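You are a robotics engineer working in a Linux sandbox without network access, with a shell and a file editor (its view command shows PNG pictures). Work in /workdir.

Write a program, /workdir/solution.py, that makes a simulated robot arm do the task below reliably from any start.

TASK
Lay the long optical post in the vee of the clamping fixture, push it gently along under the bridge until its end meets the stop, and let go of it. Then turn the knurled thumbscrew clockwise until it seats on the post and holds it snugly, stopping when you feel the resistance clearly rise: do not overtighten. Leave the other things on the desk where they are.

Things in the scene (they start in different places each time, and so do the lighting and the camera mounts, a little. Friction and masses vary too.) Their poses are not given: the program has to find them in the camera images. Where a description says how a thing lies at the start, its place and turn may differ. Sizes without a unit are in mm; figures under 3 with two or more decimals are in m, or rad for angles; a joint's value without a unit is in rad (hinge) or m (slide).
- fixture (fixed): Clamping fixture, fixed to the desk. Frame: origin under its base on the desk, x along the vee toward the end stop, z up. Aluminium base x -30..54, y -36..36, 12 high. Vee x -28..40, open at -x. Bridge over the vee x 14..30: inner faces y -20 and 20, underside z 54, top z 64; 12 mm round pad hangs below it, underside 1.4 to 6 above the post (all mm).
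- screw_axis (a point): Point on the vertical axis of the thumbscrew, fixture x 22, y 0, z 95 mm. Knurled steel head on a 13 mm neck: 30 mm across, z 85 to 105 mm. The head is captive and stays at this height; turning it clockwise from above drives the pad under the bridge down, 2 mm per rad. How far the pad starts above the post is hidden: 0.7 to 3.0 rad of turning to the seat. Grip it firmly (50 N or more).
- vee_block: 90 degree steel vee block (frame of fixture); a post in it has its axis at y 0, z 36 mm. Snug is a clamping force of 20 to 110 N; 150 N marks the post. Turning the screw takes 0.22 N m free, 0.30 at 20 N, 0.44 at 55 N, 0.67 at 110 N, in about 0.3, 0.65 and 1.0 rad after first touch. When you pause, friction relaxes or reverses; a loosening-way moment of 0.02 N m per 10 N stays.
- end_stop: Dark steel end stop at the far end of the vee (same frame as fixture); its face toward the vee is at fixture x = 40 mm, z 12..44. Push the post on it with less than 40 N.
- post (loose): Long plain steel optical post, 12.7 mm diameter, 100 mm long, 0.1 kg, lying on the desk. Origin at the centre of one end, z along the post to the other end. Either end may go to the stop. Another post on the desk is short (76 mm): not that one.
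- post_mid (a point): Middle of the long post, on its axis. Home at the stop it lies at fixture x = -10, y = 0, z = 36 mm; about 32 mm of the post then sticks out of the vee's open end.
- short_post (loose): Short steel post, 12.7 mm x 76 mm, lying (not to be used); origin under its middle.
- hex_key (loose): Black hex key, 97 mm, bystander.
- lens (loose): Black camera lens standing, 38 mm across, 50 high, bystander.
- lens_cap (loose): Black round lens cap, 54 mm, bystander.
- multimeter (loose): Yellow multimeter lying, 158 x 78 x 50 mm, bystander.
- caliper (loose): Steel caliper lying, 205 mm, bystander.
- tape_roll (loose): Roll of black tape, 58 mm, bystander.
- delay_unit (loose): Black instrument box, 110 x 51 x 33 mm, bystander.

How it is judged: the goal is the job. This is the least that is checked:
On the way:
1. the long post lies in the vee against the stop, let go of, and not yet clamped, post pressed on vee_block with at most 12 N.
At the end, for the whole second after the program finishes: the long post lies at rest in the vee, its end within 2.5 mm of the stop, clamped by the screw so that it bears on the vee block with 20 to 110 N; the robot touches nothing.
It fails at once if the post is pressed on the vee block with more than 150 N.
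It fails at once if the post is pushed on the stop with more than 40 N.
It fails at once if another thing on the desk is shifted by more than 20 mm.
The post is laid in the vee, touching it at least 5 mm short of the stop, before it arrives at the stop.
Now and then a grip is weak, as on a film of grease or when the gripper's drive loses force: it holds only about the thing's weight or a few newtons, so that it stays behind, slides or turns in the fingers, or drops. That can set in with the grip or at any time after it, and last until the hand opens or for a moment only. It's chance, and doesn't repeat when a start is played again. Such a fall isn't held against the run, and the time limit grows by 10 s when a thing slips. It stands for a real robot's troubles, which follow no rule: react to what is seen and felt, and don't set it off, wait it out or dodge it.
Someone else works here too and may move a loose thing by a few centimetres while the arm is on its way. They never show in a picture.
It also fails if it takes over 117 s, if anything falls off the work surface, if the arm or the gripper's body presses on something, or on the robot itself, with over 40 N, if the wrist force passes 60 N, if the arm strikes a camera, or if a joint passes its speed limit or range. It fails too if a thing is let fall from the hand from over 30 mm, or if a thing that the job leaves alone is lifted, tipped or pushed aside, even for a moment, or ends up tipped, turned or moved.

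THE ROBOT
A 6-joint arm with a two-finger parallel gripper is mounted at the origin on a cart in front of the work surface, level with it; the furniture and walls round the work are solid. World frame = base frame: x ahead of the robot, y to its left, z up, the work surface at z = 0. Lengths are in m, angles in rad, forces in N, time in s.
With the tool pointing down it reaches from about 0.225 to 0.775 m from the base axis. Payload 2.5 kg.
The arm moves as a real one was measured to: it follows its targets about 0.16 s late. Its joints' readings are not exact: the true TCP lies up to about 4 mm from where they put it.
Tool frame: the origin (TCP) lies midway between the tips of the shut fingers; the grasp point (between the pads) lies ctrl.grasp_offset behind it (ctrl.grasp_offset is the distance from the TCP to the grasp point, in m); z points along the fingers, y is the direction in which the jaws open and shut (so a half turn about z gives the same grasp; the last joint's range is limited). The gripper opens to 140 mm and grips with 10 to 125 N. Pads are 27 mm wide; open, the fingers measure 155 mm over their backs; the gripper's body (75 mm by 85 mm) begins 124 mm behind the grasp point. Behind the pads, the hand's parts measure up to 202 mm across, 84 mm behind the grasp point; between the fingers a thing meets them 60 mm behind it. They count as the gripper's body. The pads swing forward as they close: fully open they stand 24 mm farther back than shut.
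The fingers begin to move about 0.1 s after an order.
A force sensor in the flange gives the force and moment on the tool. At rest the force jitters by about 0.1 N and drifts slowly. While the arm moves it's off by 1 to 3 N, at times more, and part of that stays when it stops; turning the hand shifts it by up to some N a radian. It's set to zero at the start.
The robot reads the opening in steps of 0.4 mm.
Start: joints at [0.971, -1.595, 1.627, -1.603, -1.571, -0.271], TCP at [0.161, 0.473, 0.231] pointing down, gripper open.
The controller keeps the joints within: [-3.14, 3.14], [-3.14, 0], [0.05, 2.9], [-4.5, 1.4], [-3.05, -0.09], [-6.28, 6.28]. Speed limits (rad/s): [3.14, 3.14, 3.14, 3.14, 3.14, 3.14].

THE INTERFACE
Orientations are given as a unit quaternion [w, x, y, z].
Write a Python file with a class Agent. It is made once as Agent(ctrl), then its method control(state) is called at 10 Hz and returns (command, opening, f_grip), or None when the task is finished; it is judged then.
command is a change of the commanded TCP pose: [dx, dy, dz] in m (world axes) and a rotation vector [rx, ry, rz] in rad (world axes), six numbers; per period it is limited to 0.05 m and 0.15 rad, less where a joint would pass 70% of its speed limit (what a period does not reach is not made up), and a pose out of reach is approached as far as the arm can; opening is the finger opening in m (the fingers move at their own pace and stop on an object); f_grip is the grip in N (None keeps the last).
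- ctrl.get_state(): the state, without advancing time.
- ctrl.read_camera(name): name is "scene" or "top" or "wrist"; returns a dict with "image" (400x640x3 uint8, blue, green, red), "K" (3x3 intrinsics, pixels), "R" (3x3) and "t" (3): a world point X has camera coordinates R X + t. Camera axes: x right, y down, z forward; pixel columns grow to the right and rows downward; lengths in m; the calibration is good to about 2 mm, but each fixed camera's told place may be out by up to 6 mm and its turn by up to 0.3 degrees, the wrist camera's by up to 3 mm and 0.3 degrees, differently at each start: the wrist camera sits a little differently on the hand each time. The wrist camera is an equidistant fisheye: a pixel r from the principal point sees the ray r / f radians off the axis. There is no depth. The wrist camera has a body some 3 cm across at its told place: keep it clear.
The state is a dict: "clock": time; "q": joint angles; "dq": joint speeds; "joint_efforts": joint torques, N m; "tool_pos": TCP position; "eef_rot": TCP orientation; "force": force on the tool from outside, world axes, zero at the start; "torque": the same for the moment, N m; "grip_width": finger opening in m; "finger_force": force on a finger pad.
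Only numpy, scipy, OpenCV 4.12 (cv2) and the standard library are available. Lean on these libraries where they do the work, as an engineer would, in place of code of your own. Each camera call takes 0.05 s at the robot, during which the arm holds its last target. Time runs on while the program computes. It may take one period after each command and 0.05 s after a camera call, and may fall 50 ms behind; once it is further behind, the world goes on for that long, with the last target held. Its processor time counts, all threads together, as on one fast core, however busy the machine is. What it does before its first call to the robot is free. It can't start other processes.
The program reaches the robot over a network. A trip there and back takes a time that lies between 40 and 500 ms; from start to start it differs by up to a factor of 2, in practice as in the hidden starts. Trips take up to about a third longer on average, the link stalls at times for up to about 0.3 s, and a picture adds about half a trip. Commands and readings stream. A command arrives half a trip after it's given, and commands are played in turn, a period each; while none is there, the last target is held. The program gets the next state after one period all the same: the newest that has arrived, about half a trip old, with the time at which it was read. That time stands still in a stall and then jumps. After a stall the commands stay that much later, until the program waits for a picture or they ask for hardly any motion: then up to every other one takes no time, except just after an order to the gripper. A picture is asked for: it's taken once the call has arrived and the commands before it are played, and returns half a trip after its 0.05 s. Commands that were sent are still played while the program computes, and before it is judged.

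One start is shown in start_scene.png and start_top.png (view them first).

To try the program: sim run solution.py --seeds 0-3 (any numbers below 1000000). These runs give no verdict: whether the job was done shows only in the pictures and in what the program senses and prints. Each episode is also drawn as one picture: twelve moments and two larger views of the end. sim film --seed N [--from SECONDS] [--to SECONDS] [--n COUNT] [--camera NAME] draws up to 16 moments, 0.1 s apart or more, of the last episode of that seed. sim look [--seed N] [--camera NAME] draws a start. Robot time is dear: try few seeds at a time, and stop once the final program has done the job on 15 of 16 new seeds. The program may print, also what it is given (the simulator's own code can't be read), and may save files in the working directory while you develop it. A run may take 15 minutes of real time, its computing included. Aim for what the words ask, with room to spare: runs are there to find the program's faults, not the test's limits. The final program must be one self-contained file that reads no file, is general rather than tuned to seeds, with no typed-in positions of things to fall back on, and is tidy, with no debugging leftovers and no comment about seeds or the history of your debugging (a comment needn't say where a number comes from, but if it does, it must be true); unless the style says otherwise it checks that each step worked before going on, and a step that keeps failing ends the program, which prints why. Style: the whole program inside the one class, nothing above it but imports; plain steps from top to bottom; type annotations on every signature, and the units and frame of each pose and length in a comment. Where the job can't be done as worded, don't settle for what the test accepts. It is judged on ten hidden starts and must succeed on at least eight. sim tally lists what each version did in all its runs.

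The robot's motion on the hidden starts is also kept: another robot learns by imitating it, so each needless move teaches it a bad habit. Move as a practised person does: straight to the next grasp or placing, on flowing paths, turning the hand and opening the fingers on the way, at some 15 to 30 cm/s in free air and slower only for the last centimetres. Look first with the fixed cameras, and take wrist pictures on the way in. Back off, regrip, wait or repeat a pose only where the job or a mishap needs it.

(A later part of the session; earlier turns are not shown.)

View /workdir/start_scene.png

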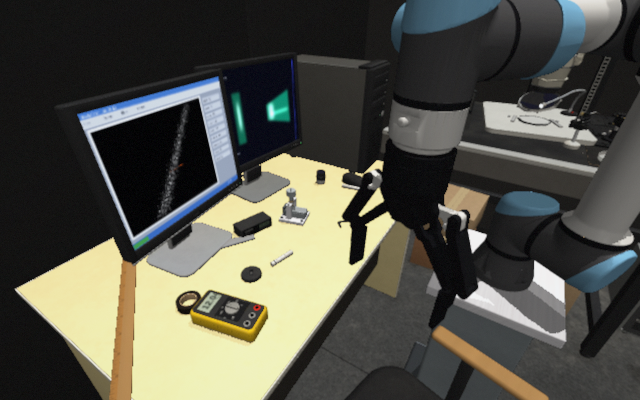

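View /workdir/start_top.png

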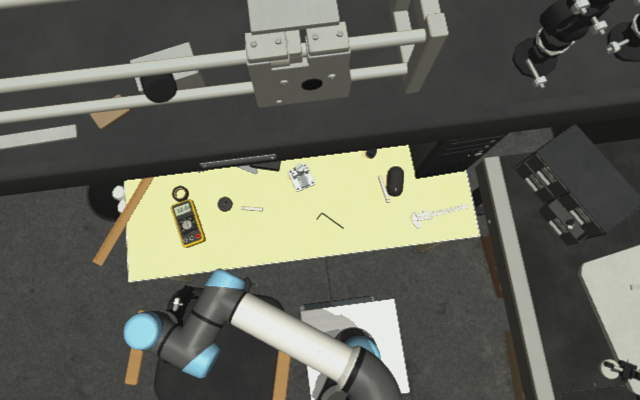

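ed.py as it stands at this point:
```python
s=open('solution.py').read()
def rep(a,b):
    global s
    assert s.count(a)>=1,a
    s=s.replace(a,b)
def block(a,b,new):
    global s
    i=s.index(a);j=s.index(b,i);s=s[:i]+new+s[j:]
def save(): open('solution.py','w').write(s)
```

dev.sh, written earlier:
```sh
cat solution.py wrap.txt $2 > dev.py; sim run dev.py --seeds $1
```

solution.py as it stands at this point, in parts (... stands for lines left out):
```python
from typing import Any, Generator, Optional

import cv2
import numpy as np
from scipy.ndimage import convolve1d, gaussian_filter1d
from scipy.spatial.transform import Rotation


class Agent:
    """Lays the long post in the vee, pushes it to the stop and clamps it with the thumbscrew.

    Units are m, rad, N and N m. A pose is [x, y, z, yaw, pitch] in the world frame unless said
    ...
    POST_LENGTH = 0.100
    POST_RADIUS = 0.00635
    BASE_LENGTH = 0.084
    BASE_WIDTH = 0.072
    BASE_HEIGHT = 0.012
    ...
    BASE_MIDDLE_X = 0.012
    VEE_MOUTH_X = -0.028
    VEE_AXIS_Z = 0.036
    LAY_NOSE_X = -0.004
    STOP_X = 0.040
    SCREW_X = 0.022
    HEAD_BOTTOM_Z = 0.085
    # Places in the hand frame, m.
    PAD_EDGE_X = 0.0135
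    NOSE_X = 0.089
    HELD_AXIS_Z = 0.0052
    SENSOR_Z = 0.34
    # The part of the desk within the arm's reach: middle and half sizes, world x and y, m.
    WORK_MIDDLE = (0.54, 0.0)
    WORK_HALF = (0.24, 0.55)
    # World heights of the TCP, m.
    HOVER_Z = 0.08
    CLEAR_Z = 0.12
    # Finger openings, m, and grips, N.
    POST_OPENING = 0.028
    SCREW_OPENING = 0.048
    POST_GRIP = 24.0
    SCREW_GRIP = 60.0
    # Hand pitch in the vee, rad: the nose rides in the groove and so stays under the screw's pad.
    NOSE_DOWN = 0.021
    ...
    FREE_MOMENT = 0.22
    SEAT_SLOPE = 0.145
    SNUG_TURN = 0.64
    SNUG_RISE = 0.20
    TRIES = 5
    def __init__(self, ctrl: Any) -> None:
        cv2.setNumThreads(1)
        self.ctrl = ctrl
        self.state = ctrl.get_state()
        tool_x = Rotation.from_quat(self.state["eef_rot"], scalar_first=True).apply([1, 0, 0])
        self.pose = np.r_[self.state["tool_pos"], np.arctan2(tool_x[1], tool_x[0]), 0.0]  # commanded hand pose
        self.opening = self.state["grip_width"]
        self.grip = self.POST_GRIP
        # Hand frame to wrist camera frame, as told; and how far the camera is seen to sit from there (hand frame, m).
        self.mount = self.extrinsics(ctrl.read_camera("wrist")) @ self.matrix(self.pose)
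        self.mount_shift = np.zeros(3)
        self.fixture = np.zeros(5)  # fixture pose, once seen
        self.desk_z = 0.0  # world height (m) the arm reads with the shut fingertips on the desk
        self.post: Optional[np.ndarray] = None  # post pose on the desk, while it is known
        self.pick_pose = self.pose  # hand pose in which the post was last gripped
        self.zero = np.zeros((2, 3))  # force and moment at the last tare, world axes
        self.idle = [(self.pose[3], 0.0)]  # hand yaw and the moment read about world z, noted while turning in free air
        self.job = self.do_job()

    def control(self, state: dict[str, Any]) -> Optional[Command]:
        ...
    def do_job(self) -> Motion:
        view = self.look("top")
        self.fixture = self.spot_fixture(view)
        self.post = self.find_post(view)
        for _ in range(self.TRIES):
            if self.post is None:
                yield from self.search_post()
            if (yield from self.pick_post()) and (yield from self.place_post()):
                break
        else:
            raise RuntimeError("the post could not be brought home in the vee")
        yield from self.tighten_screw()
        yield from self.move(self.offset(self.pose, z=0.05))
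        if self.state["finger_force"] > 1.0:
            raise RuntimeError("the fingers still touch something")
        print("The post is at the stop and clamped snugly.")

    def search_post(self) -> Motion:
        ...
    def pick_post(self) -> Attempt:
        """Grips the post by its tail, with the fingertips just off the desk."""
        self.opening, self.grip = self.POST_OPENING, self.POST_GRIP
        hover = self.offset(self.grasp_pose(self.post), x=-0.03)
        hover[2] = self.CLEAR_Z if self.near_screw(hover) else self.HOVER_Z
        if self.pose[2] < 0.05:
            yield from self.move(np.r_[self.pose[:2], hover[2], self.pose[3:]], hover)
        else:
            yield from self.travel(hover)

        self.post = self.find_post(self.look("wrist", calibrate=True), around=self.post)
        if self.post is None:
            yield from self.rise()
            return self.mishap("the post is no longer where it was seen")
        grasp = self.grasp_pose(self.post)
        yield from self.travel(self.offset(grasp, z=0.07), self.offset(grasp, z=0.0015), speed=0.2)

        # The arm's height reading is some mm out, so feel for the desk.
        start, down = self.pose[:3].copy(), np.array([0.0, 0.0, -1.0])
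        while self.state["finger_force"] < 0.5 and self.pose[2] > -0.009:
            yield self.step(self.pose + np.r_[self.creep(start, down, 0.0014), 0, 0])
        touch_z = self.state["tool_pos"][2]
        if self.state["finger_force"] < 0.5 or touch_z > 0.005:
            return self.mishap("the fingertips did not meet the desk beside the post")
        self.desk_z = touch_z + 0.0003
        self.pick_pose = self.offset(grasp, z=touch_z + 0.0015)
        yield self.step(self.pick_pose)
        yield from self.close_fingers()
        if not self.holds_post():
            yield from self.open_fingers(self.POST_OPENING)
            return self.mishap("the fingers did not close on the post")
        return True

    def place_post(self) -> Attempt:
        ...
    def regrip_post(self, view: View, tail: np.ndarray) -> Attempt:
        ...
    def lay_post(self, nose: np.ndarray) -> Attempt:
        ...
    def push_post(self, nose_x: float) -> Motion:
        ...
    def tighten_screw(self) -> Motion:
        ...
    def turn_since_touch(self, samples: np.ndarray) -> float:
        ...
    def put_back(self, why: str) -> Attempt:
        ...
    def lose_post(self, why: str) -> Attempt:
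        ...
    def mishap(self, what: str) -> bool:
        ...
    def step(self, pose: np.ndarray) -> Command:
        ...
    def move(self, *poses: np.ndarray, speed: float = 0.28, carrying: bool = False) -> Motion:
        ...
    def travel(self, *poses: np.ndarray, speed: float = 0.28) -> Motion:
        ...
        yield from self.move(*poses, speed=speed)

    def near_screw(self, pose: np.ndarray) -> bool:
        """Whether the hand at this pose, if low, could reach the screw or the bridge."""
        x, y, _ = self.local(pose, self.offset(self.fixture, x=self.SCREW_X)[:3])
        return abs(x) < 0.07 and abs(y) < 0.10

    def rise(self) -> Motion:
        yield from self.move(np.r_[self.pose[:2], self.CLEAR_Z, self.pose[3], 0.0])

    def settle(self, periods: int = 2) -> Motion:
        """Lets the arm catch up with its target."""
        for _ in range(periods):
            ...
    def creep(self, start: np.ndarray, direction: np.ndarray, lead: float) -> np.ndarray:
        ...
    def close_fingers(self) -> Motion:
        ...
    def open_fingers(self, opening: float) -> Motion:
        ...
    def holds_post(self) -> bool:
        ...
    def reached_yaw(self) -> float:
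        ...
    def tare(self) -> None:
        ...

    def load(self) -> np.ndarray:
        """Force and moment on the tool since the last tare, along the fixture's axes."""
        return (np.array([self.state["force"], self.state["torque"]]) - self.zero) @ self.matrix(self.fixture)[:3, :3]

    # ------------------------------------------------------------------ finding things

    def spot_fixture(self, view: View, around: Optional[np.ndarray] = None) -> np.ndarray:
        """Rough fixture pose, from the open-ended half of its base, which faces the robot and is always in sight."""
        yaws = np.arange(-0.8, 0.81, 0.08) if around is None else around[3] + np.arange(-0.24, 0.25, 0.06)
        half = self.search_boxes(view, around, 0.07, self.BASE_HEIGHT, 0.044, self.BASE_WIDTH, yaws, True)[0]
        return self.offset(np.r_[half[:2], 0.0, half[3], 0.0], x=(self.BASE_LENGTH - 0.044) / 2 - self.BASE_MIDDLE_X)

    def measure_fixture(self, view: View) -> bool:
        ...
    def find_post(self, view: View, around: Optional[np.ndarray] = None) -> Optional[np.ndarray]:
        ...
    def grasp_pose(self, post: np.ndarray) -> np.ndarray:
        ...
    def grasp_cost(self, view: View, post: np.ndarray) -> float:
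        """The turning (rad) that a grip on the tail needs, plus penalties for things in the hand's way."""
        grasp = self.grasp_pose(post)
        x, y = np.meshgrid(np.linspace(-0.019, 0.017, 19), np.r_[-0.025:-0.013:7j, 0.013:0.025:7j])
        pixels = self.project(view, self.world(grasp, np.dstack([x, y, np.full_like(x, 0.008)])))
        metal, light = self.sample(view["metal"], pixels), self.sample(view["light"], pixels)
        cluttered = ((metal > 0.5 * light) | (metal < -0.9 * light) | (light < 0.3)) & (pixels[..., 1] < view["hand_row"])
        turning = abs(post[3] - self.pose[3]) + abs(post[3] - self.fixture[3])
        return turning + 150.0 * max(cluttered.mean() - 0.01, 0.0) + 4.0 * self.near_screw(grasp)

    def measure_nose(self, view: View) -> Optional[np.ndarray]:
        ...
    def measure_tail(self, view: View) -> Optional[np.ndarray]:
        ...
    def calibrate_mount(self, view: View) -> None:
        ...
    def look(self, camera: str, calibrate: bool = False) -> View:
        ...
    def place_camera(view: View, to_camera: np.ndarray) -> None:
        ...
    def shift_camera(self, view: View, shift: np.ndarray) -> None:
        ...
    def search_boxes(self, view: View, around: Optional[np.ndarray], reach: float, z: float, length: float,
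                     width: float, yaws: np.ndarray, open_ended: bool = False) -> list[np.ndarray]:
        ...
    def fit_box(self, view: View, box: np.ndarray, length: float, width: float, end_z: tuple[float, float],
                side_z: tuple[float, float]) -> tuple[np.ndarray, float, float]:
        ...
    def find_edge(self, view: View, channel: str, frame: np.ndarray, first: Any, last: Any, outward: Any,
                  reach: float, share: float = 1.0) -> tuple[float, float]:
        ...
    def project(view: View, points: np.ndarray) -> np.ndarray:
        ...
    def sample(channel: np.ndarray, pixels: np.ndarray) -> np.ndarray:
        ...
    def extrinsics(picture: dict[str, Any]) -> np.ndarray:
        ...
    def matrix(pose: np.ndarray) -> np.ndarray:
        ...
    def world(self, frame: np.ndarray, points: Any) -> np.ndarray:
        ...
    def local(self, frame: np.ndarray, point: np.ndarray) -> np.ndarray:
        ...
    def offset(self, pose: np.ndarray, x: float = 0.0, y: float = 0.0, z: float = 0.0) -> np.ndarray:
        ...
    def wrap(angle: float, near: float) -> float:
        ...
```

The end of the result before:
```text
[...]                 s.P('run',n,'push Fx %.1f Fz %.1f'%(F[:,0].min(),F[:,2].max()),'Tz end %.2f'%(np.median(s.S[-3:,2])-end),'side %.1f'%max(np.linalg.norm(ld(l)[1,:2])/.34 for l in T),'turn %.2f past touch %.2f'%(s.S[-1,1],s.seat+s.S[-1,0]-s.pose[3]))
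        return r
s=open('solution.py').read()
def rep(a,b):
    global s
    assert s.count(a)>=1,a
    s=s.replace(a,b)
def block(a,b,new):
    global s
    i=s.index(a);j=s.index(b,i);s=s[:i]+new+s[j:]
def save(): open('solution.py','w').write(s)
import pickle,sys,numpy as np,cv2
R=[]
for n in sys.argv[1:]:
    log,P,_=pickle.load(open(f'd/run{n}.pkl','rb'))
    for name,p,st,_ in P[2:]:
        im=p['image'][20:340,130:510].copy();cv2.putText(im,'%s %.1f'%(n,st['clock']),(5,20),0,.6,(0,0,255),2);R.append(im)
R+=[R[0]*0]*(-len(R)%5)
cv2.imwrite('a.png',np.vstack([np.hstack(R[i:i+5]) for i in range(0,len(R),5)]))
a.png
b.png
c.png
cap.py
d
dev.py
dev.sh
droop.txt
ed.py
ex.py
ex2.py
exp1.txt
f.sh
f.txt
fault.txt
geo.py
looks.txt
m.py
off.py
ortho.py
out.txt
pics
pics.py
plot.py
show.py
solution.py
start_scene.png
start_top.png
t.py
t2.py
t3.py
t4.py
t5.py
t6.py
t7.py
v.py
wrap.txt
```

```bash
cd /workdir && cat t2.py; ls pics | head; sim look --seed 38 --camera scene; sim look --seed 38 --camera top; sim film --seed 38 --n 8
```

```text
from off import *
from ortho import proj
T=[cv2.imread(l.split()[1]) for l in open('looks.txt')];C=[]
for i,im in enumerate(T):
    a,f=agent(0);f.d['top']=c=dict(f.d['top'],image=im);v=a.look('top');a.fixture=a.spot_fixture(v);p=a.find_post(v)
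    im=cv2.resize(im,None,fx=1.3,fy=1.3,interpolation=cv2.INTER_CUBIC)
    px=lambda fr,P:np.int32(proj(c,a.world(fr,P),0)*1.3+.65)
    cv2.polylines(im,[px(a.fixture,[[-.03,.036,.012],[.054,.036,.012],[.054,-.036,.012],[-.03,-.036,.012]])],False,(255,0,0),1)
    if p is not None:
        q=px(p,[[-.05,0,0],[.05,0,0]]);cv2.line(im,q[0],q[1],(0,0,255),1);cv2.circle(im,q[0],3,(0,140,0),-1)
    else: print('none',i+10)
    im=im[175:355,215:600].copy();cv2.putText(im,str(i+10),(5,20),0,.6,(0,0,255),2);C.append(im)
for k,n in ((0,'a'),(50,'b')):cv2.imwrite(n+'.png',np.vstack([np.hstack(C[i:i+5]) for i in range(k,k+50,5)]))
film_10_0.png
film_12_0.png
film_12_1.png
film_16_2.png
film_16_3.png
film_16_4.png
film_16_5.png
film_17_3.png
film_21_6.png
film_21_7.png
picture: /workdir/pics/look_118.png
picture: /workdir/pics/look_119.png
picture: /workdir/pics/part_2_38.png
```

View /workdir/pics/look_118.png

View /workdir/pics/look_119.png

View /workdir/pics/part_2_38.png

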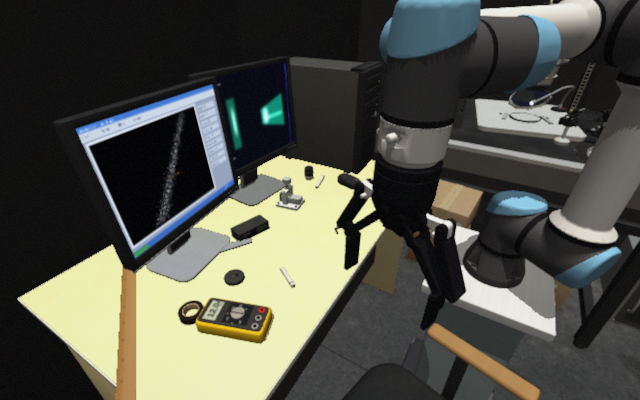

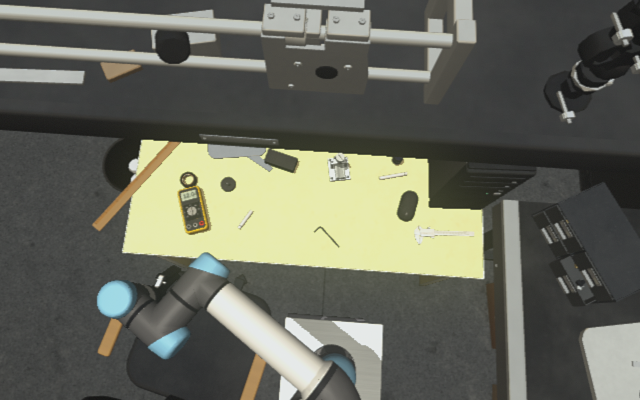

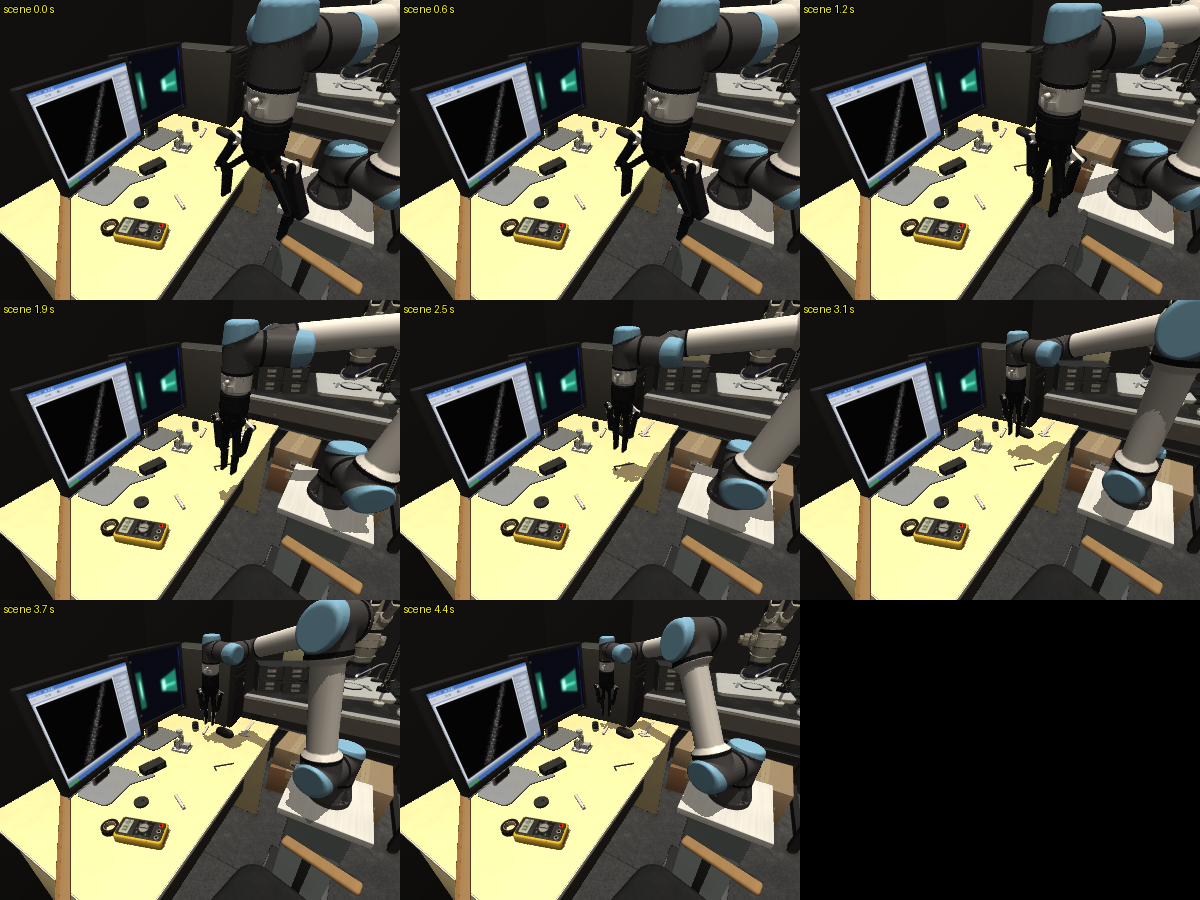

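```bash
cd /workdir && cat off.py ortho.py; cat > g1.py <<'E'
from off import *
from ortho import proj
T=[cv2.imread(l.split()[1]) for l in open('looks.txt')]
a,f=agent(0);c=f.d['top']
def back(c,u,v,z=0):
    d=c['R'].T@np.linalg.inv(c['K'])@[u,v,1];e=-c['R'].T@c['t'];return e+d*(z-e[2])/d[2]
print(-c['R'].T@c['t'])
for p in [(430,208),(483,208),(429,160),(407,175),(380,178)]:print(p,back(c,*p))
R=[]
for i,im in enumerate(T):
    a,f=agent(0);f.d['top']=c=dict(f.d['top'],image=im);v=a.look('top');a.fixture=a.spot_fixture(v);p=a.find_post(v)
    R.append((i+10,*p[[0,1,3]],*a.fixture[[0,1,3]]))
R=np.array(R);np.save('lay.npy',R)
np.set_printoptions(precision=3,suppress=True)
print(R[np.argsort(R[:,2])][:25]);print(R.min(0),R.max(0))
cv2.imwrite('a.png',np.hstack([cv2.resize(T[k][130:260,380:560],None,fx=3,fy=3,interpolation=cv2.INTER_CUBIC)**1 for k in(28,47,83)]).clip(0,120)*2)
E
python3 g1.py
```

View /workdir/a.png

```text
import pickle,numpy as np,cv2,time,importlib,solution
np.set_printoptions(precision=4,suppress=True,linewidth=200)
class Fake:
    def __init__(s,d): s.d=d
    def get_state(s): return s.d['state']
    def read_camera(s,n): return s.d[n]
def agent(i=0):
    f=Fake(pickle.load(open(f'd/start{i}.pkl','rb')));return solution.Agent(f),f
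if __name__=='__main__':
  for i in range(8):
    a,f=agent(i);t=time.process_time();v=a.look('top');a.fixture=a.spot_fixture(v);p=a.find_post(v)
    print(i,a.fixture,p,round(time.process_time()-t,3),a.find_post(a.look('scene')),a.find_post(a.look('wrist')))
  log,P=pickle.load(open('d/ex.pkl','rb'));log,Q=pickle.load(open('d/ex2.pkl','rb'))
  a,f=agent(0);v=a.look('top');a.fixture=a.spot_fixture(v);p=a.find_post(v);a.desk_z=-.003
  for n,c,o in [('P0',P[0],.045),('P1',P[1],.045),('P2',P[2],.045),('Q0',Q[0],.034),('Q1',Q[1],.034)]:
    f.d['wrist']=c;a.opening=o;a.mount_shift=np.zeros(3);t=time.process_time();v=a.look('wrist',True);print(n,a.mount_shift*1e3,a.find_post(v,p),time.process_time()-t)
  for n,c in [('P3',P[3]),('P4',P[4]),('P5',P[5]),('P6',P[6]),('Q3',Q[3]),('Q4',Q[4]),('Q6',Q[6]),('Q7',Q[7])]:
    f.d['wrist']=c;t=time.process_time();v=a.look('wrist')
    try: a.fixture=a.measure_fixture(v);print(n,a.fixture,time.process_time()-t)
    except RuntimeError as e:print(n,e)
  print(a.measure_gap(v))
  f.d['wrist']=Q[2];print(a.measure_held_post(a.look('wrist')))
import cv2,numpy as np,pickle,sys
def proj(c,X,fish):
    P=X@c['R'].T+c['t'];K=c['K']
    if fish:
        r=np.hypot(P[...,0],P[...,1]);s=np.arctan2(r,P[...,2])/np.maximum(r,1e-9)
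    else: s=1/P[...,2]
    return np.stack([K[0,0]*P[...,0]*s+K[0,2],K[1,1]*P[...,1]*s+K[1,2]],-1)
def ortho(c,fish,z=0.006,x=(.8,.3),y=(.55,-.45),res=.0015):
    xs=np.arange(x[0],x[1],-res);ys=np.arange(y[0],y[1],-res)
    X=np.stack(np.broadcast_arrays(xs[:,None],ys[None,:],z),-1)
    uv=proj(c,X,fish).astype(np.float32)
    return cv2.remap(c['image'],uv[...,0],uv[...,1],cv2.INTER_CUBIC)
if __name__=='__main__':
    rows=[]
    for i in (0,2,4,6):
        d=pickle.load(open(f'd/start{i}.pkl','rb'))
        rows.append(np.hstack([ortho(d[k],k=='wrist') for k in ('top','scene','wrist')]))
        print([np.round(-d[k]['R'].T@d[k]['t'],4) for k in ('top','scene','wrist')],d['wrist']['K'][[0,0,1],[0,2,2]],d['state']['tool_pos'])
    cv2.imwrite('a.png',np.vstack(rows))
[0.165  0.1235 1.5757]
(430, 208) [ 0.515  -0.3044  0.    ]
(483, 208) [ 0.5142 -0.4885  0.    ]
(429, 160) [ 0.6902 -0.3127  0.    ]
(407, 175) [ 0.6348 -0.2312  0.    ]
(380, 178) [ 0.6242 -0.1353  0.    ]
[[ 47.      0.498  -0.29    1.944   0.671  -0.     -0.   ]
 [ 73.      0.421  -0.269   2.05    0.558   0.154   0.4  ]
 [ 53.      0.352  -0.247   2.468   0.486   0.039   0.24 ]
 [109.      0.409  -0.203  -0.526   0.653  -0.064   0.16 ]
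 [ 76.      0.517  -0.198   0.467   0.68    0.047   0.16 ]
 [ 75.      0.48   -0.183   1.018   0.608   0.095   0.32 ]
 [ 38.      0.632  -0.18    1.742   0.647   0.011   0.16 ]
 [ 48.      0.439  -0.178   1.769   0.557  -0.034   0.16 ]
 [ 71.      0.427  -0.174   0.396   0.689  -0.03   -0.   ]
 [ 66.      0.524  -0.171  -0.093   0.62    0.      0.08 ]
 [ 57.      0.578  -0.156   1.56    0.511  -0.01    0.24 ]
 [ 85.      0.438  -0.152   1.392   0.672   0.088   0.24 ]
 [ 98.      0.489  -0.152   0.993   0.651   0.061   0.24 ]
 [ 40.      0.45   -0.151   1.434   0.577   0.059  -0.4  ]
 [ 65.      0.431  -0.128   0.488   0.467   0.144  -0.32 ]
 [ 91.      0.592  -0.117   0.466   0.567   0.199  -0.08 ]
 [ 90.      0.485  -0.093  -0.309   0.675   0.05   -0.24 ]
 [ 95.      0.634  -0.091  -0.179   0.524   0.191   0.08 ]
 [ 93.      0.553  -0.083  -0.113   0.629   0.053  -0.32 ]
 [ 15.      0.487  -0.08   -0.254   0.553   0.052   0.08 ]
 [ 55.      0.505  -0.078  -0.394   0.616   0.079  -0.16 ]
 [ 22.      0.512  -0.07    0.854   0.613   0.096   0.08 ]
 [ 17.      0.536  -0.067  -0.278   0.652   0.093  -0.08 ]
 [ 45.      0.59   -0.067   0.22    0.502   0.099   0.24 ]
 [ 62.      0.569  -0.067  -0.765   0.658   0.058  -0.24 ]]
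[10.     0.352 -0.29  -0.935  0.441 -0.102 -0.4  ] [109.      0.634   0.45    2.468   0.689   0.199   0.4  ]
```

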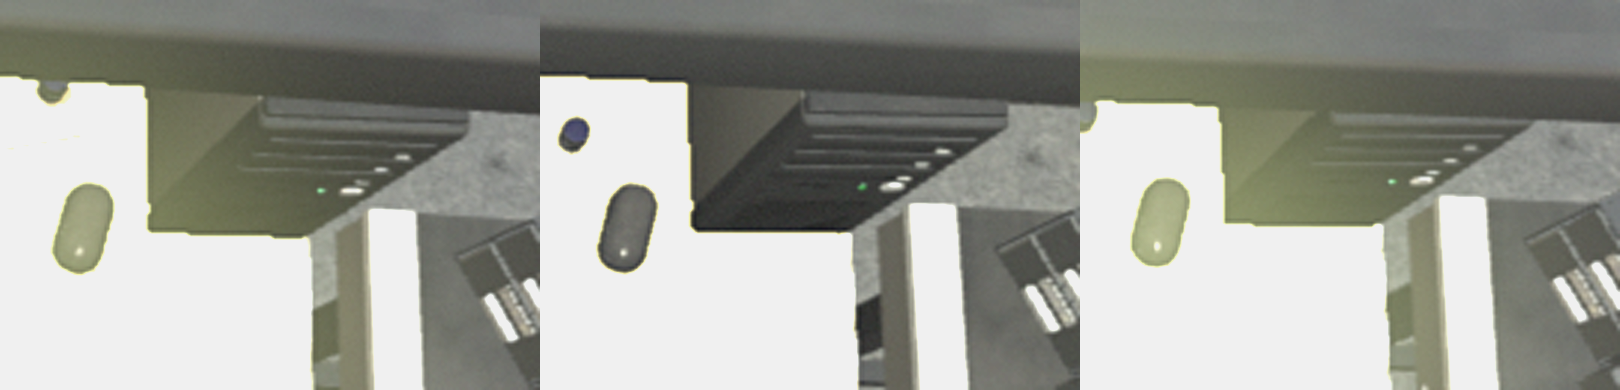

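```bash
cd /workdir && cat > g2.py <<'E'
from off import *
from ortho import ortho
rows=[]
for i in (0,2,4):
    d=pickle.load(open(f'd/start{i}.pkl','rb'))
    ims=[]
    for k in('top','scene'):
        im=ortho(d[k],0,z=0,x=(.85,.3),y=(.1,-.55),res=.0015)
        for x in np.arange(.4,.85,.1): cv2.line(im,(0,int((.85-x)/.0015)),(999,int((.85-x)/.0015)),(0,0,255));cv2.putText(im,'%.1f'%x,(0,int((.85-x)/.0015)),0,.4,(0,0,255))
        for y in np.arange(0,-.55,-.1): cv2.line(im,(int((.1-y)/.0015),0),(int((.1-y)/.0015),999),(0,0,255));cv2.putText(im,'%.1f'%y,(int((.1-y)/.0015),12),0,.4,(0,0,255))
        ims.append(im)
    rows.append(np.vstack(ims))
cv2.imwrite('a.png',np.hstack(rows))
T=[cv2.imread(l.split()[1]) for l in open('looks.txt')]
cv2.imwrite('b.png',np.hstack([cv2.resize(T[k-10][130:290,340:500],None,fx=3,fy=3,interpolation=cv2.INTER_CUBIC) for k in(47,73,76)]))
E
python3 g2.py
```

View /workdir/a.png

View /workdir/b.png

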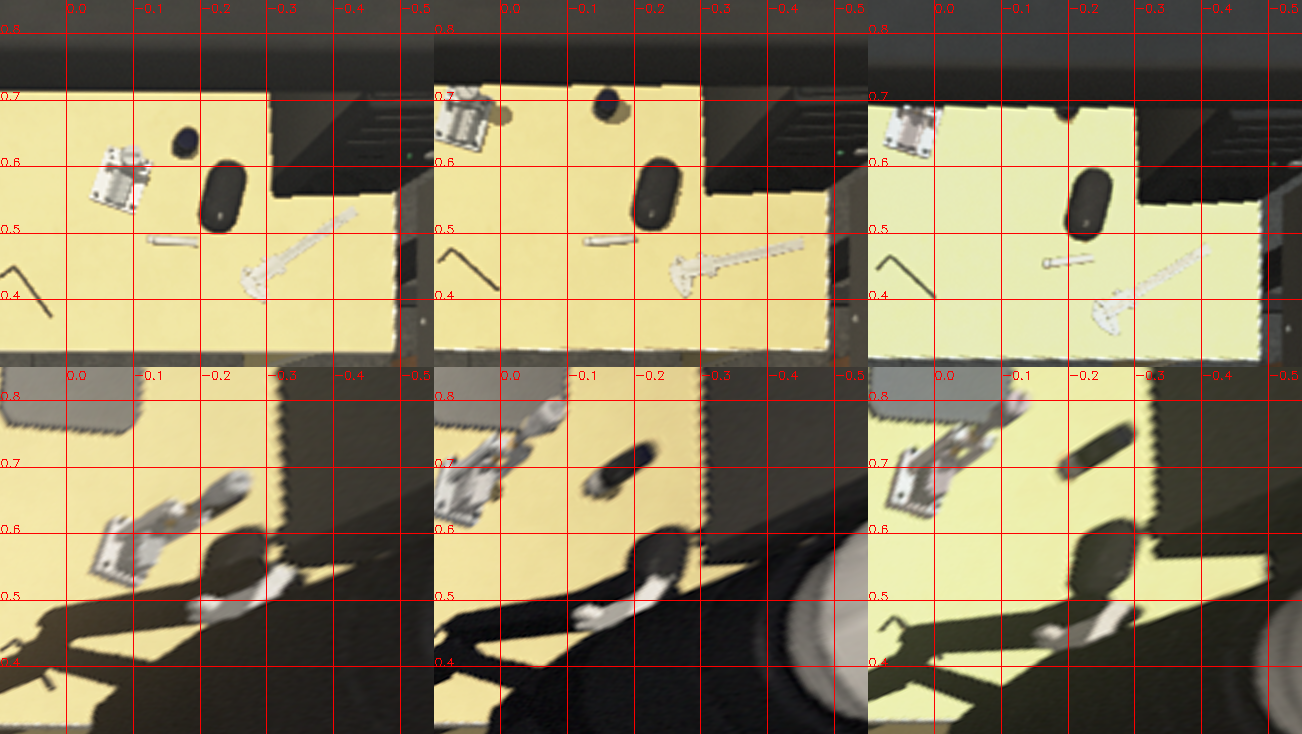

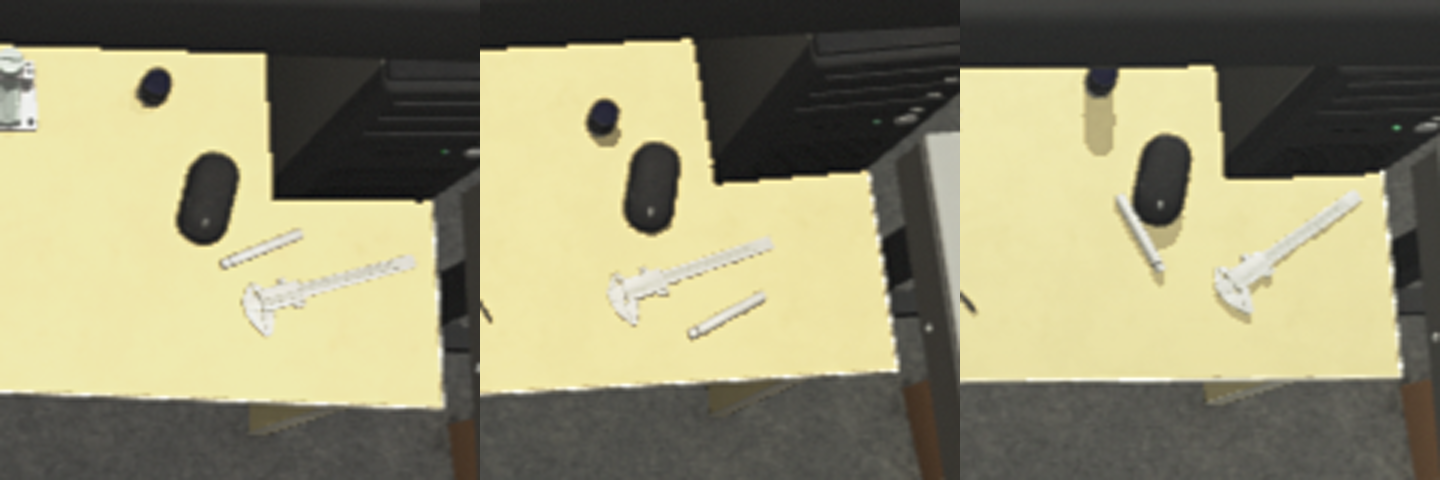

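```bash
cd /workdir && python3 - <<'E'
from off import *
R=np.load('lay.npy');print(R[R[:,1]>.54][:,:4])
a,f=agent(0);print('cam in hand',np.linalg.inv(a.mount)[:3,3])
print(a.state['q'],a.state['tool_pos'])
E
cat geo.py | head -40
```

```text
[[ 11.       0.5471   0.3334   2.0021]
 [ 13.       0.592    0.3338  -0.138 ]
 [ 14.       0.5442   0.2676   1.1119]
 [ 18.       0.5743   0.3261  -0.41  ]
 [ 19.       0.5553   0.2715  -0.4242]
 [ 20.       0.5915   0.3653   0.9266]
 [ 21.       0.5506   0.2354   2.2295]
 [ 23.       0.5714   0.3496   2.004 ]
 [ 31.       0.5986   0.3116   1.9909]
 [ 34.       0.5455  -0.046    0.7267]
 [ 37.       0.581    0.1411   1.6536]
 [ 38.       0.6322  -0.1798   1.7424]
 [ 43.       0.5919   0.1798   1.7884]
 [ 44.       0.6092   0.2591   1.5678]
 [ 45.       0.5903  -0.0674   0.2195]
 [ 46.       0.5847   0.1931   1.5669]
 [ 49.       0.5748   0.3527   2.0792]
 [ 51.       0.5438   0.3077  -0.8351]
 [ 56.       0.5764   0.3532   2.0188]
 [ 57.       0.5783  -0.1557   1.5605]
 [ 61.       0.5776  -0.0417   2.1861]
 [ 62.       0.5693  -0.0672  -0.7647]
 [ 64.       0.5851   0.2876  -0.1906]
 [ 70.       0.5515   0.3102   1.5771]
 [ 74.       0.5563  -0.0362   1.8116]
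 [ 79.       0.5498   0.2138   0.1741]
 [ 83.       0.5531   0.2087  -0.0872]
 [ 84.       0.5837   0.2489   1.3509]
 [ 87.       0.5789   0.2602   0.5783]
 [ 91.       0.5915  -0.1167   0.4658]
 [ 92.       0.5624   0.2629  -0.096 ]
 [ 93.       0.5534  -0.0827  -0.1127]
 [ 94.       0.593    0.1156  -0.1154]
 [ 95.       0.6343  -0.0905  -0.1786]
 [ 99.       0.5697   0.3146   2.2125]
 [102.       0.5771   0.25     0.2747]
 [104.       0.6031  -0.0591  -0.1904]
 [105.       0.5841   0.2863   0.1303]]
cam in hand [ 0.0673 -0.0118  0.2232]
[ 0.9707 -1.5945  1.6272 -1.6035 -1.5708 -0.2714] [0.1614 0.4732 0.2312]
import numpy as np
def ray(c,uv):
    K=c['K'];d=(np.asarray(uv,float)-K[:2,2])/K[0,0];r=np.linalg.norm(d,axis=-1,keepdims=True)
    return np.concatenate([d/r*np.sin(r),np.cos(r)],-1)@c['R']
def hit(c,uv,z):
    C=-c['R'].T@c['t'];d=ray(c,uv);return C+d*((z-C[2])/d[...,2:])
```

```bash
cd /workdir && cp solution.py v_before_tower.py && python3 - <<'E'
from ed import *
rep("from scipy.ndimage import convolve1d, gaussian_filter1d\n","from scipy.ndimage import binary_opening, convolve1d, gaussian_filter1d\nfrom scipy.spatial.distance import cdist\n")
rep("""    SENSOR_Z = 0.34
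""","""    SENSOR_Z = 0.34
    HOVER_X = -0.03
    HAND_OUTLINE = ((0.0, 0.065, 0.0), (0.0, -0.065, 0.0), (0.085, -0.012, 0.0))  # knuckles and camera, from above
    # The forearm runs to the right of the TCP (m); its end's outline from the TCP, x along the forearm, y left (m).
    FOREARM_OFFSET = 0.133
    FOREARM_OUTLINE = ((-0.06, -0.09, 0.0), (-0.06, -0.14, 0.0), (-0.06, -0.19, 0.0), (-0.11, -0.19, 0.0))
""")
rep("""        self.fixture = np.zeros(5)  # fixture pose, once seen
""","""        self.furniture = np.zeros((0, 2))  # world x and y (m) of the desk spots that furniture stands on
        self.fixture = np.zeros(5)  # fixture pose, once seen
""")
rep("""        self.fixture = self.spot_fixture(view)
        self.post = self.find_post(view)
""","""        self.furniture = self.spot_furniture(view)
        self.fixture = self.spot_fixture(view)
        self.post = self.find_post(view)
""")
rep("hover = self.offset(self.grasp_pose(self.post), x=-0.03)","hover = self.offset(self.grasp_pose(self.post), x=self.HOVER_X)")
rep("""        grasp = self.grasp_pose(self.post)
        yield from self.travel(self.offset(grasp, z=0.07)""","""        grasp = self.grasp_pose(self.post)
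        if self.furniture_gap(grasp) < 0.008:
            raise RuntimeError("the post lies too close to the furniture to be gripped")
        yield from self.travel(self.offset(grasp, z=0.07)""")
rep("""    def rise(self)""",'''    def furniture_gap(self, pose: np.ndarray) -> float:
        """How far (m), seen from above, the hand and the forearm's end are from the furniture at this hand pose."""
        heading = np.arctan2(pose[1], pose[0]) - np.arcsin(self.FOREARM_OFFSET / np.linalg.norm(pose[:2]))
        forearm = self.world(np.r_[pose[:3], heading, 0.0], self.FOREARM_OUTLINE)
        outline = np.vstack([forearm, self.world(pose, self.HAND_OUTLINE)])
        return float(cdist(outline[:, :2], self.furniture).min(initial=1.0))

    def rise(self)''')
rep("""    def spot_fixture(self""",'''    def spot_furniture(self, view: View) -> np.ndarray:
        """World x and y (m), on a 1 cm grid, of the dark patches that are too big to be loose things."""
        x, y = np.meshgrid(*(np.arange(-h, h, 0.01) + m for m, h in zip(self.WORK_MIDDLE, self.WORK_HALF)))
        dark = self.sample(view["light"], self.project(view, np.dstack([x, y, 0 * x]))) < 0.55
        big = binary_opening(dark, np.ones((16, 16)))
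        return np.column_stack([x[big], y[big]])

    def spot_fixture(self''')
rep("""        return turning + 150.0 * max(cluttered.mean() - 0.01, 0.0) + 4.0 * self.near_screw(grasp)
""","""        gap = min(self.furniture_gap(grasp), self.furniture_gap(self.offset(grasp, x=self.HOVER_X)))
        return (turning + 150.0 * max(cluttered.mean() - 0.01, 0.0) + 400.0 * max(0.03 - gap, 0.0)
                + 4.0 * self.near_screw(grasp))
""")
rep("(metal > 0.5 * light)","(metal > 0.4 * light)")
save()
E
cat > g3.py <<'E'
from off import *
import v_before_tower as old
T=[cv2.imread(l.split()[1]) for l in open('looks.txt')]
for i,im in enumerate(T):
    a,f=agent(0);f.d['top']=c=dict(f.d['top'],image=im);v=a.look('top');a.furniture=F=a.spot_furniture(v);a.fixture=a.spot_fixture(v);p=a.find_post(v)
    o=old.Agent(f);o.fixture=a.fixture;q=o.find_post(v)
    g=a.furniture_gap(a.grasp_pose(p))
    odd=len(F)==0 or F[:,1].max()>-.27
    if abs(p[3]-q[3])>1 or g<.06 or odd: print(i+10,p[[0,1,3]],q[3].round(2),'gap %.3f'%g,len(F),F.min(0) if len(F) else '',F.max(0) if len(F) else '')
E
python3 g3.py
```

```text
10 [0.5353 0.3064 1.4791] 1.48 gap 1.000 0  
20 [0.5915 0.3653 0.9266] 0.93 gap 1.000 0  
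23 [0.5714 0.3496 2.004 ] 2.0 gap 0.378 425 [ 0.61 -0.51] [ 0.77 -0.27]
38 [ 0.6322 -0.1798 -1.3992] 1.74 gap 0.035 650 [ 0.52 -0.55] [ 0.77 -0.31]
47 [ 0.4978 -0.2903 -1.1973] 1.94 gap 0.057 528 [ 0.56 -0.55] [ 0.77 -0.32]
51 [ 0.5438  0.3077 -0.8351] -0.84 gap 0.414 416 [ 0.62 -0.52] [ 0.77 -0.27]
55 [ 0.5053 -0.0784 -0.3936] -0.39 gap 1.000 0  
58 [0.4163 0.3913 1.3618] 1.36 gap 0.462 400 [ 0.62 -0.51] [ 0.77 -0.27]
59 [ 0.4646  0.3965 -0.2795] -0.28 gap 0.492 433 [ 0.61 -0.52] [ 0.77 -0.27]
70 [0.5515 0.3102 1.5771] 1.58 gap 0.352 400 [ 0.62 -0.51] [ 0.77 -0.27]
73 [ 0.4212 -0.2686  2.0496] 2.05 gap 0.093 467 [ 0.59 -0.51] [ 0.77 -0.27]
87 [0.5789 0.2602 0.5783] 0.58 gap 0.321 458 [ 0.6  -0.52] [ 0.77 -0.27]
99 [0.5697 0.3146 2.2125] 2.21 gap 0.346 460 [ 0.58 -0.49] [ 0.77 -0.27]
100 [0.5098 0.3038 0.1788] 0.18 gap 0.392 425 [ 0.61 -0.51] [ 0.77 -0.27]
```

```bash
cd /workdir && cat > g4.py <<'E'
from off import *
import glob
seen=set()
a,f=agent(0)
for n in sorted(glob.glob('d/run*.pkl')):
    try: L=pickle.load(open(n,'rb'))
    except: continue
    c=[p[1] for p in L[1] if p[0]=='top'][0]
    k=tuple(c['t'].round(4))
    if k in seen: continue
    seen.add(k);f.d['top']=c;v=a.look('top');F=a.spot_furniture(v)
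    l=a.sample(v['light'],a.project(v,np.array([[[.58,-.33,0],[.68,-.33,0],[.76,-.4,0],[.76,0,0]]])))
    print(n,len(F),F.min(0),F.max(0),l)
T=[cv2.imread(l.split()[1]) for l in open('looks.txt')]
cv2.imwrite('a.png',np.hstack([T[k-10][60:300,100:560] for k in(10,20,55)]))
E
python3 g4.py
```

View /workdir/a.png

```text
d/run0.pkl 525 [ 0.57 -0.55] [ 0.77 -0.31] [[0.1533 0.2259 0.1829 0.1823]]
d/run1.pkl 572 [ 0.56 -0.55] [ 0.77 -0.3 ] [[0.1345 0.1895 0.2291 0.2232]]
d/run2.pkl 550 [ 0.56 -0.55] [ 0.77 -0.31] [[0.0993 0.1422 0.1459 0.1391]]
d/run233856.pkl 501 [ 0.56 -0.54] [ 0.77 -0.32] [[0.1351 0.2009 0.234  0.2456]]
d/run236300.pkl 525 [ 0.57 -0.55] [ 0.77 -0.31] [[0.1067 0.1559 0.164  0.1723]]
d/run236320.pkl 525 [ 0.57 -0.55] [ 0.77 -0.31] [[0.1105 0.1644 0.129  0.127 ]]
d/run236351.pkl 547 [ 0.56 -0.55] [ 0.77 -0.31] [[0.1082 0.1627 0.148  0.1446]]
d/run236591.pkl 521 [ 0.57 -0.55] [ 0.77 -0.31] [[0.3025 0.2753 0.2094 0.279 ]]
d/run237718.pkl 550 [ 0.56 -0.55] [ 0.77 -0.31] [[0.199  0.2218 0.21   0.2626]]
d/run238170.pkl 566 [ 0.55 -0.55] [ 0.77 -0.31] [[0.1554 0.2333 0.1607 0.1552]]
d/run238975.pkl 550 [ 0.56 -0.55] [ 0.77 -0.31] [[0.1066 0.1633 0.1416 0.1388]]
d/run239479.pkl 525 [ 0.57 -0.55] [ 0.77 -0.31] [[0.2844 0.2801 0.2184 0.2739]]
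d/run243570.pkl 542 [ 0.56 -0.55] [ 0.77 -0.31] [[0.1393 0.1855 0.1752 0.1765]]
d/run243979.pkl 550 [ 0.56 -0.55] [ 0.77 -0.31] [[0.2979 0.2643 0.1956 0.2728]]
d/run244900.pkl 528 [ 0.56 -0.55] [ 0.77 -0.32] [[0.1036 0.1552 0.1333 0.1339]]
d/run245465.pkl 550 [ 0.56 -0.55] [ 0.77 -0.31] [[0.2931 0.2697 0.2298 0.2809]]
d/run245901.pkl 564 [ 0.56 -0.55] [ 0.77 -0.3 ] [[0.1376 0.2012 0.1695 0.1682]]
d/run247615.pkl 572 [ 0.56 -0.55] [ 0.77 -0.3 ] [[0.1021 0.1447 0.2256 0.2332]]
d/run248217.pkl 528 [ 0.56 -0.55] [ 0.77 -0.32] [[0.1576 0.2247 0.1902 0.2084]]
d/run248568.pkl 541 [ 0.56 -0.55] [ 0.77 -0.31] [[0.1315 0.1973 0.1567 0.1602]]
d/run3.pkl 575 [ 0.55 -0.55] [ 0.77 -0.31] [[0.1059 0.1646 0.2451 0.2483]]
d/run5.pkl 525 [ 0.57 -0.55] [ 0.77 -0.31] [[0.1311 0.2186 0.1468 0.1435]]
```

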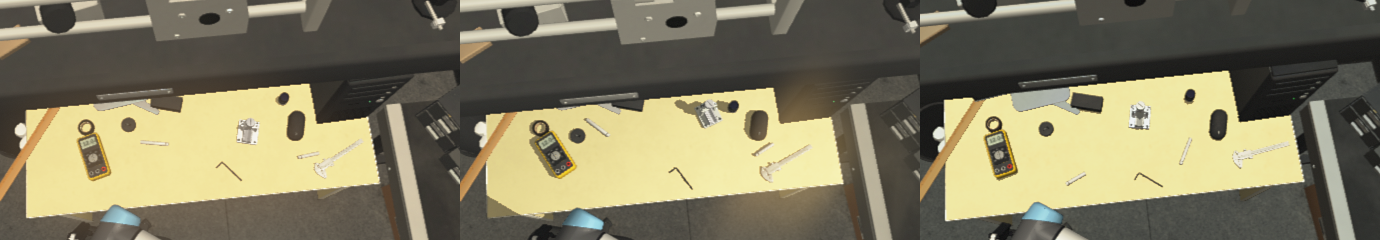

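```bash
cd /workdir && for s in 38 47 76; do sh dev.sh $s; done
```

```text
seed 38: ran (24.78 s, 0.08 s of it while the program computed)
  peaks (forces smoothed over 0.04 s; joint_speed as a share of its limit): {'wrist_N': 13.29, 'joint_speed': 0.37}; upsets: ['post was moved 34 mm at 3.8 s']
  printed:
      10.6 held [89.7 -0.1]
      16.9 gap 0.15
    The post is at the stop and clamped snugly.
      23.1 run 251104 push Fx -12.0 Fz 5.7 Tz end 0.32 side 4.5 turn 2.10 past touch 0.74
seed 38 drawn, picture: /workdir/pics/film_36_38.png
1 run
seed 47: ran (28.77 s, 0.08 s of it while the program computed)
  peaks (forces smoothed over 0.04 s; joint_speed as a share of its limit): {'wrist_N': 21.86, 'joint_speed': 0.24}
  printed:
      11.3 held [88.8  0. ]
      18.7 gap -0.04
    The post is at the stop and clamped snugly.
      26.7 run 251608 push Fx -13.2 Fz 3.1 Tz end 0.31 side 3.0 turn 3.03 past touch 0.74
seed 47 drawn, picture: /workdir/pics/film_37_47.png
1 run
seed 76: ran (22.78 s, 0.09 s of it while the program computed)
  peaks (forces smoothed over 0.04 s; joint_speed as a share of its limit): {'wrist_N': 26.51, 'joint_speed': 0.29}; upsets: ['post was moved 20 mm at 3.3 s']
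  printed:
      9.3 held [88.7 -0. ]
      15.7 gap -0.04
    The post is at the stop and clamped snugly.
      21.1 run 252163 push Fx -12.2 Fz 2.4 Tz end 0.30 side 4.5 turn 1.50 past touch 0.74
seed 76 drawn, picture: /workdir/pics/film_38_76.png
1 run
```

View /workdir/pics/film_36_38.png

```bash
cd /workdir && python3 - <<'E'
import pickle,cv2,numpy as np
R=[]
for n in (251104,251608,252163):
    log,P,_=pickle.load(open(f'd/run{n}.pkl','rb'))
    R.append(np.hstack([p['image'][:,80:560] for _,p,_,_ in P[2:6]]))
cv2.imwrite('a.png',cv2.resize(np.vstack(R),None,fx=.85,fy=.85,interpolation=cv2.INTER_AREA))
E
```

View /workdir/a.png

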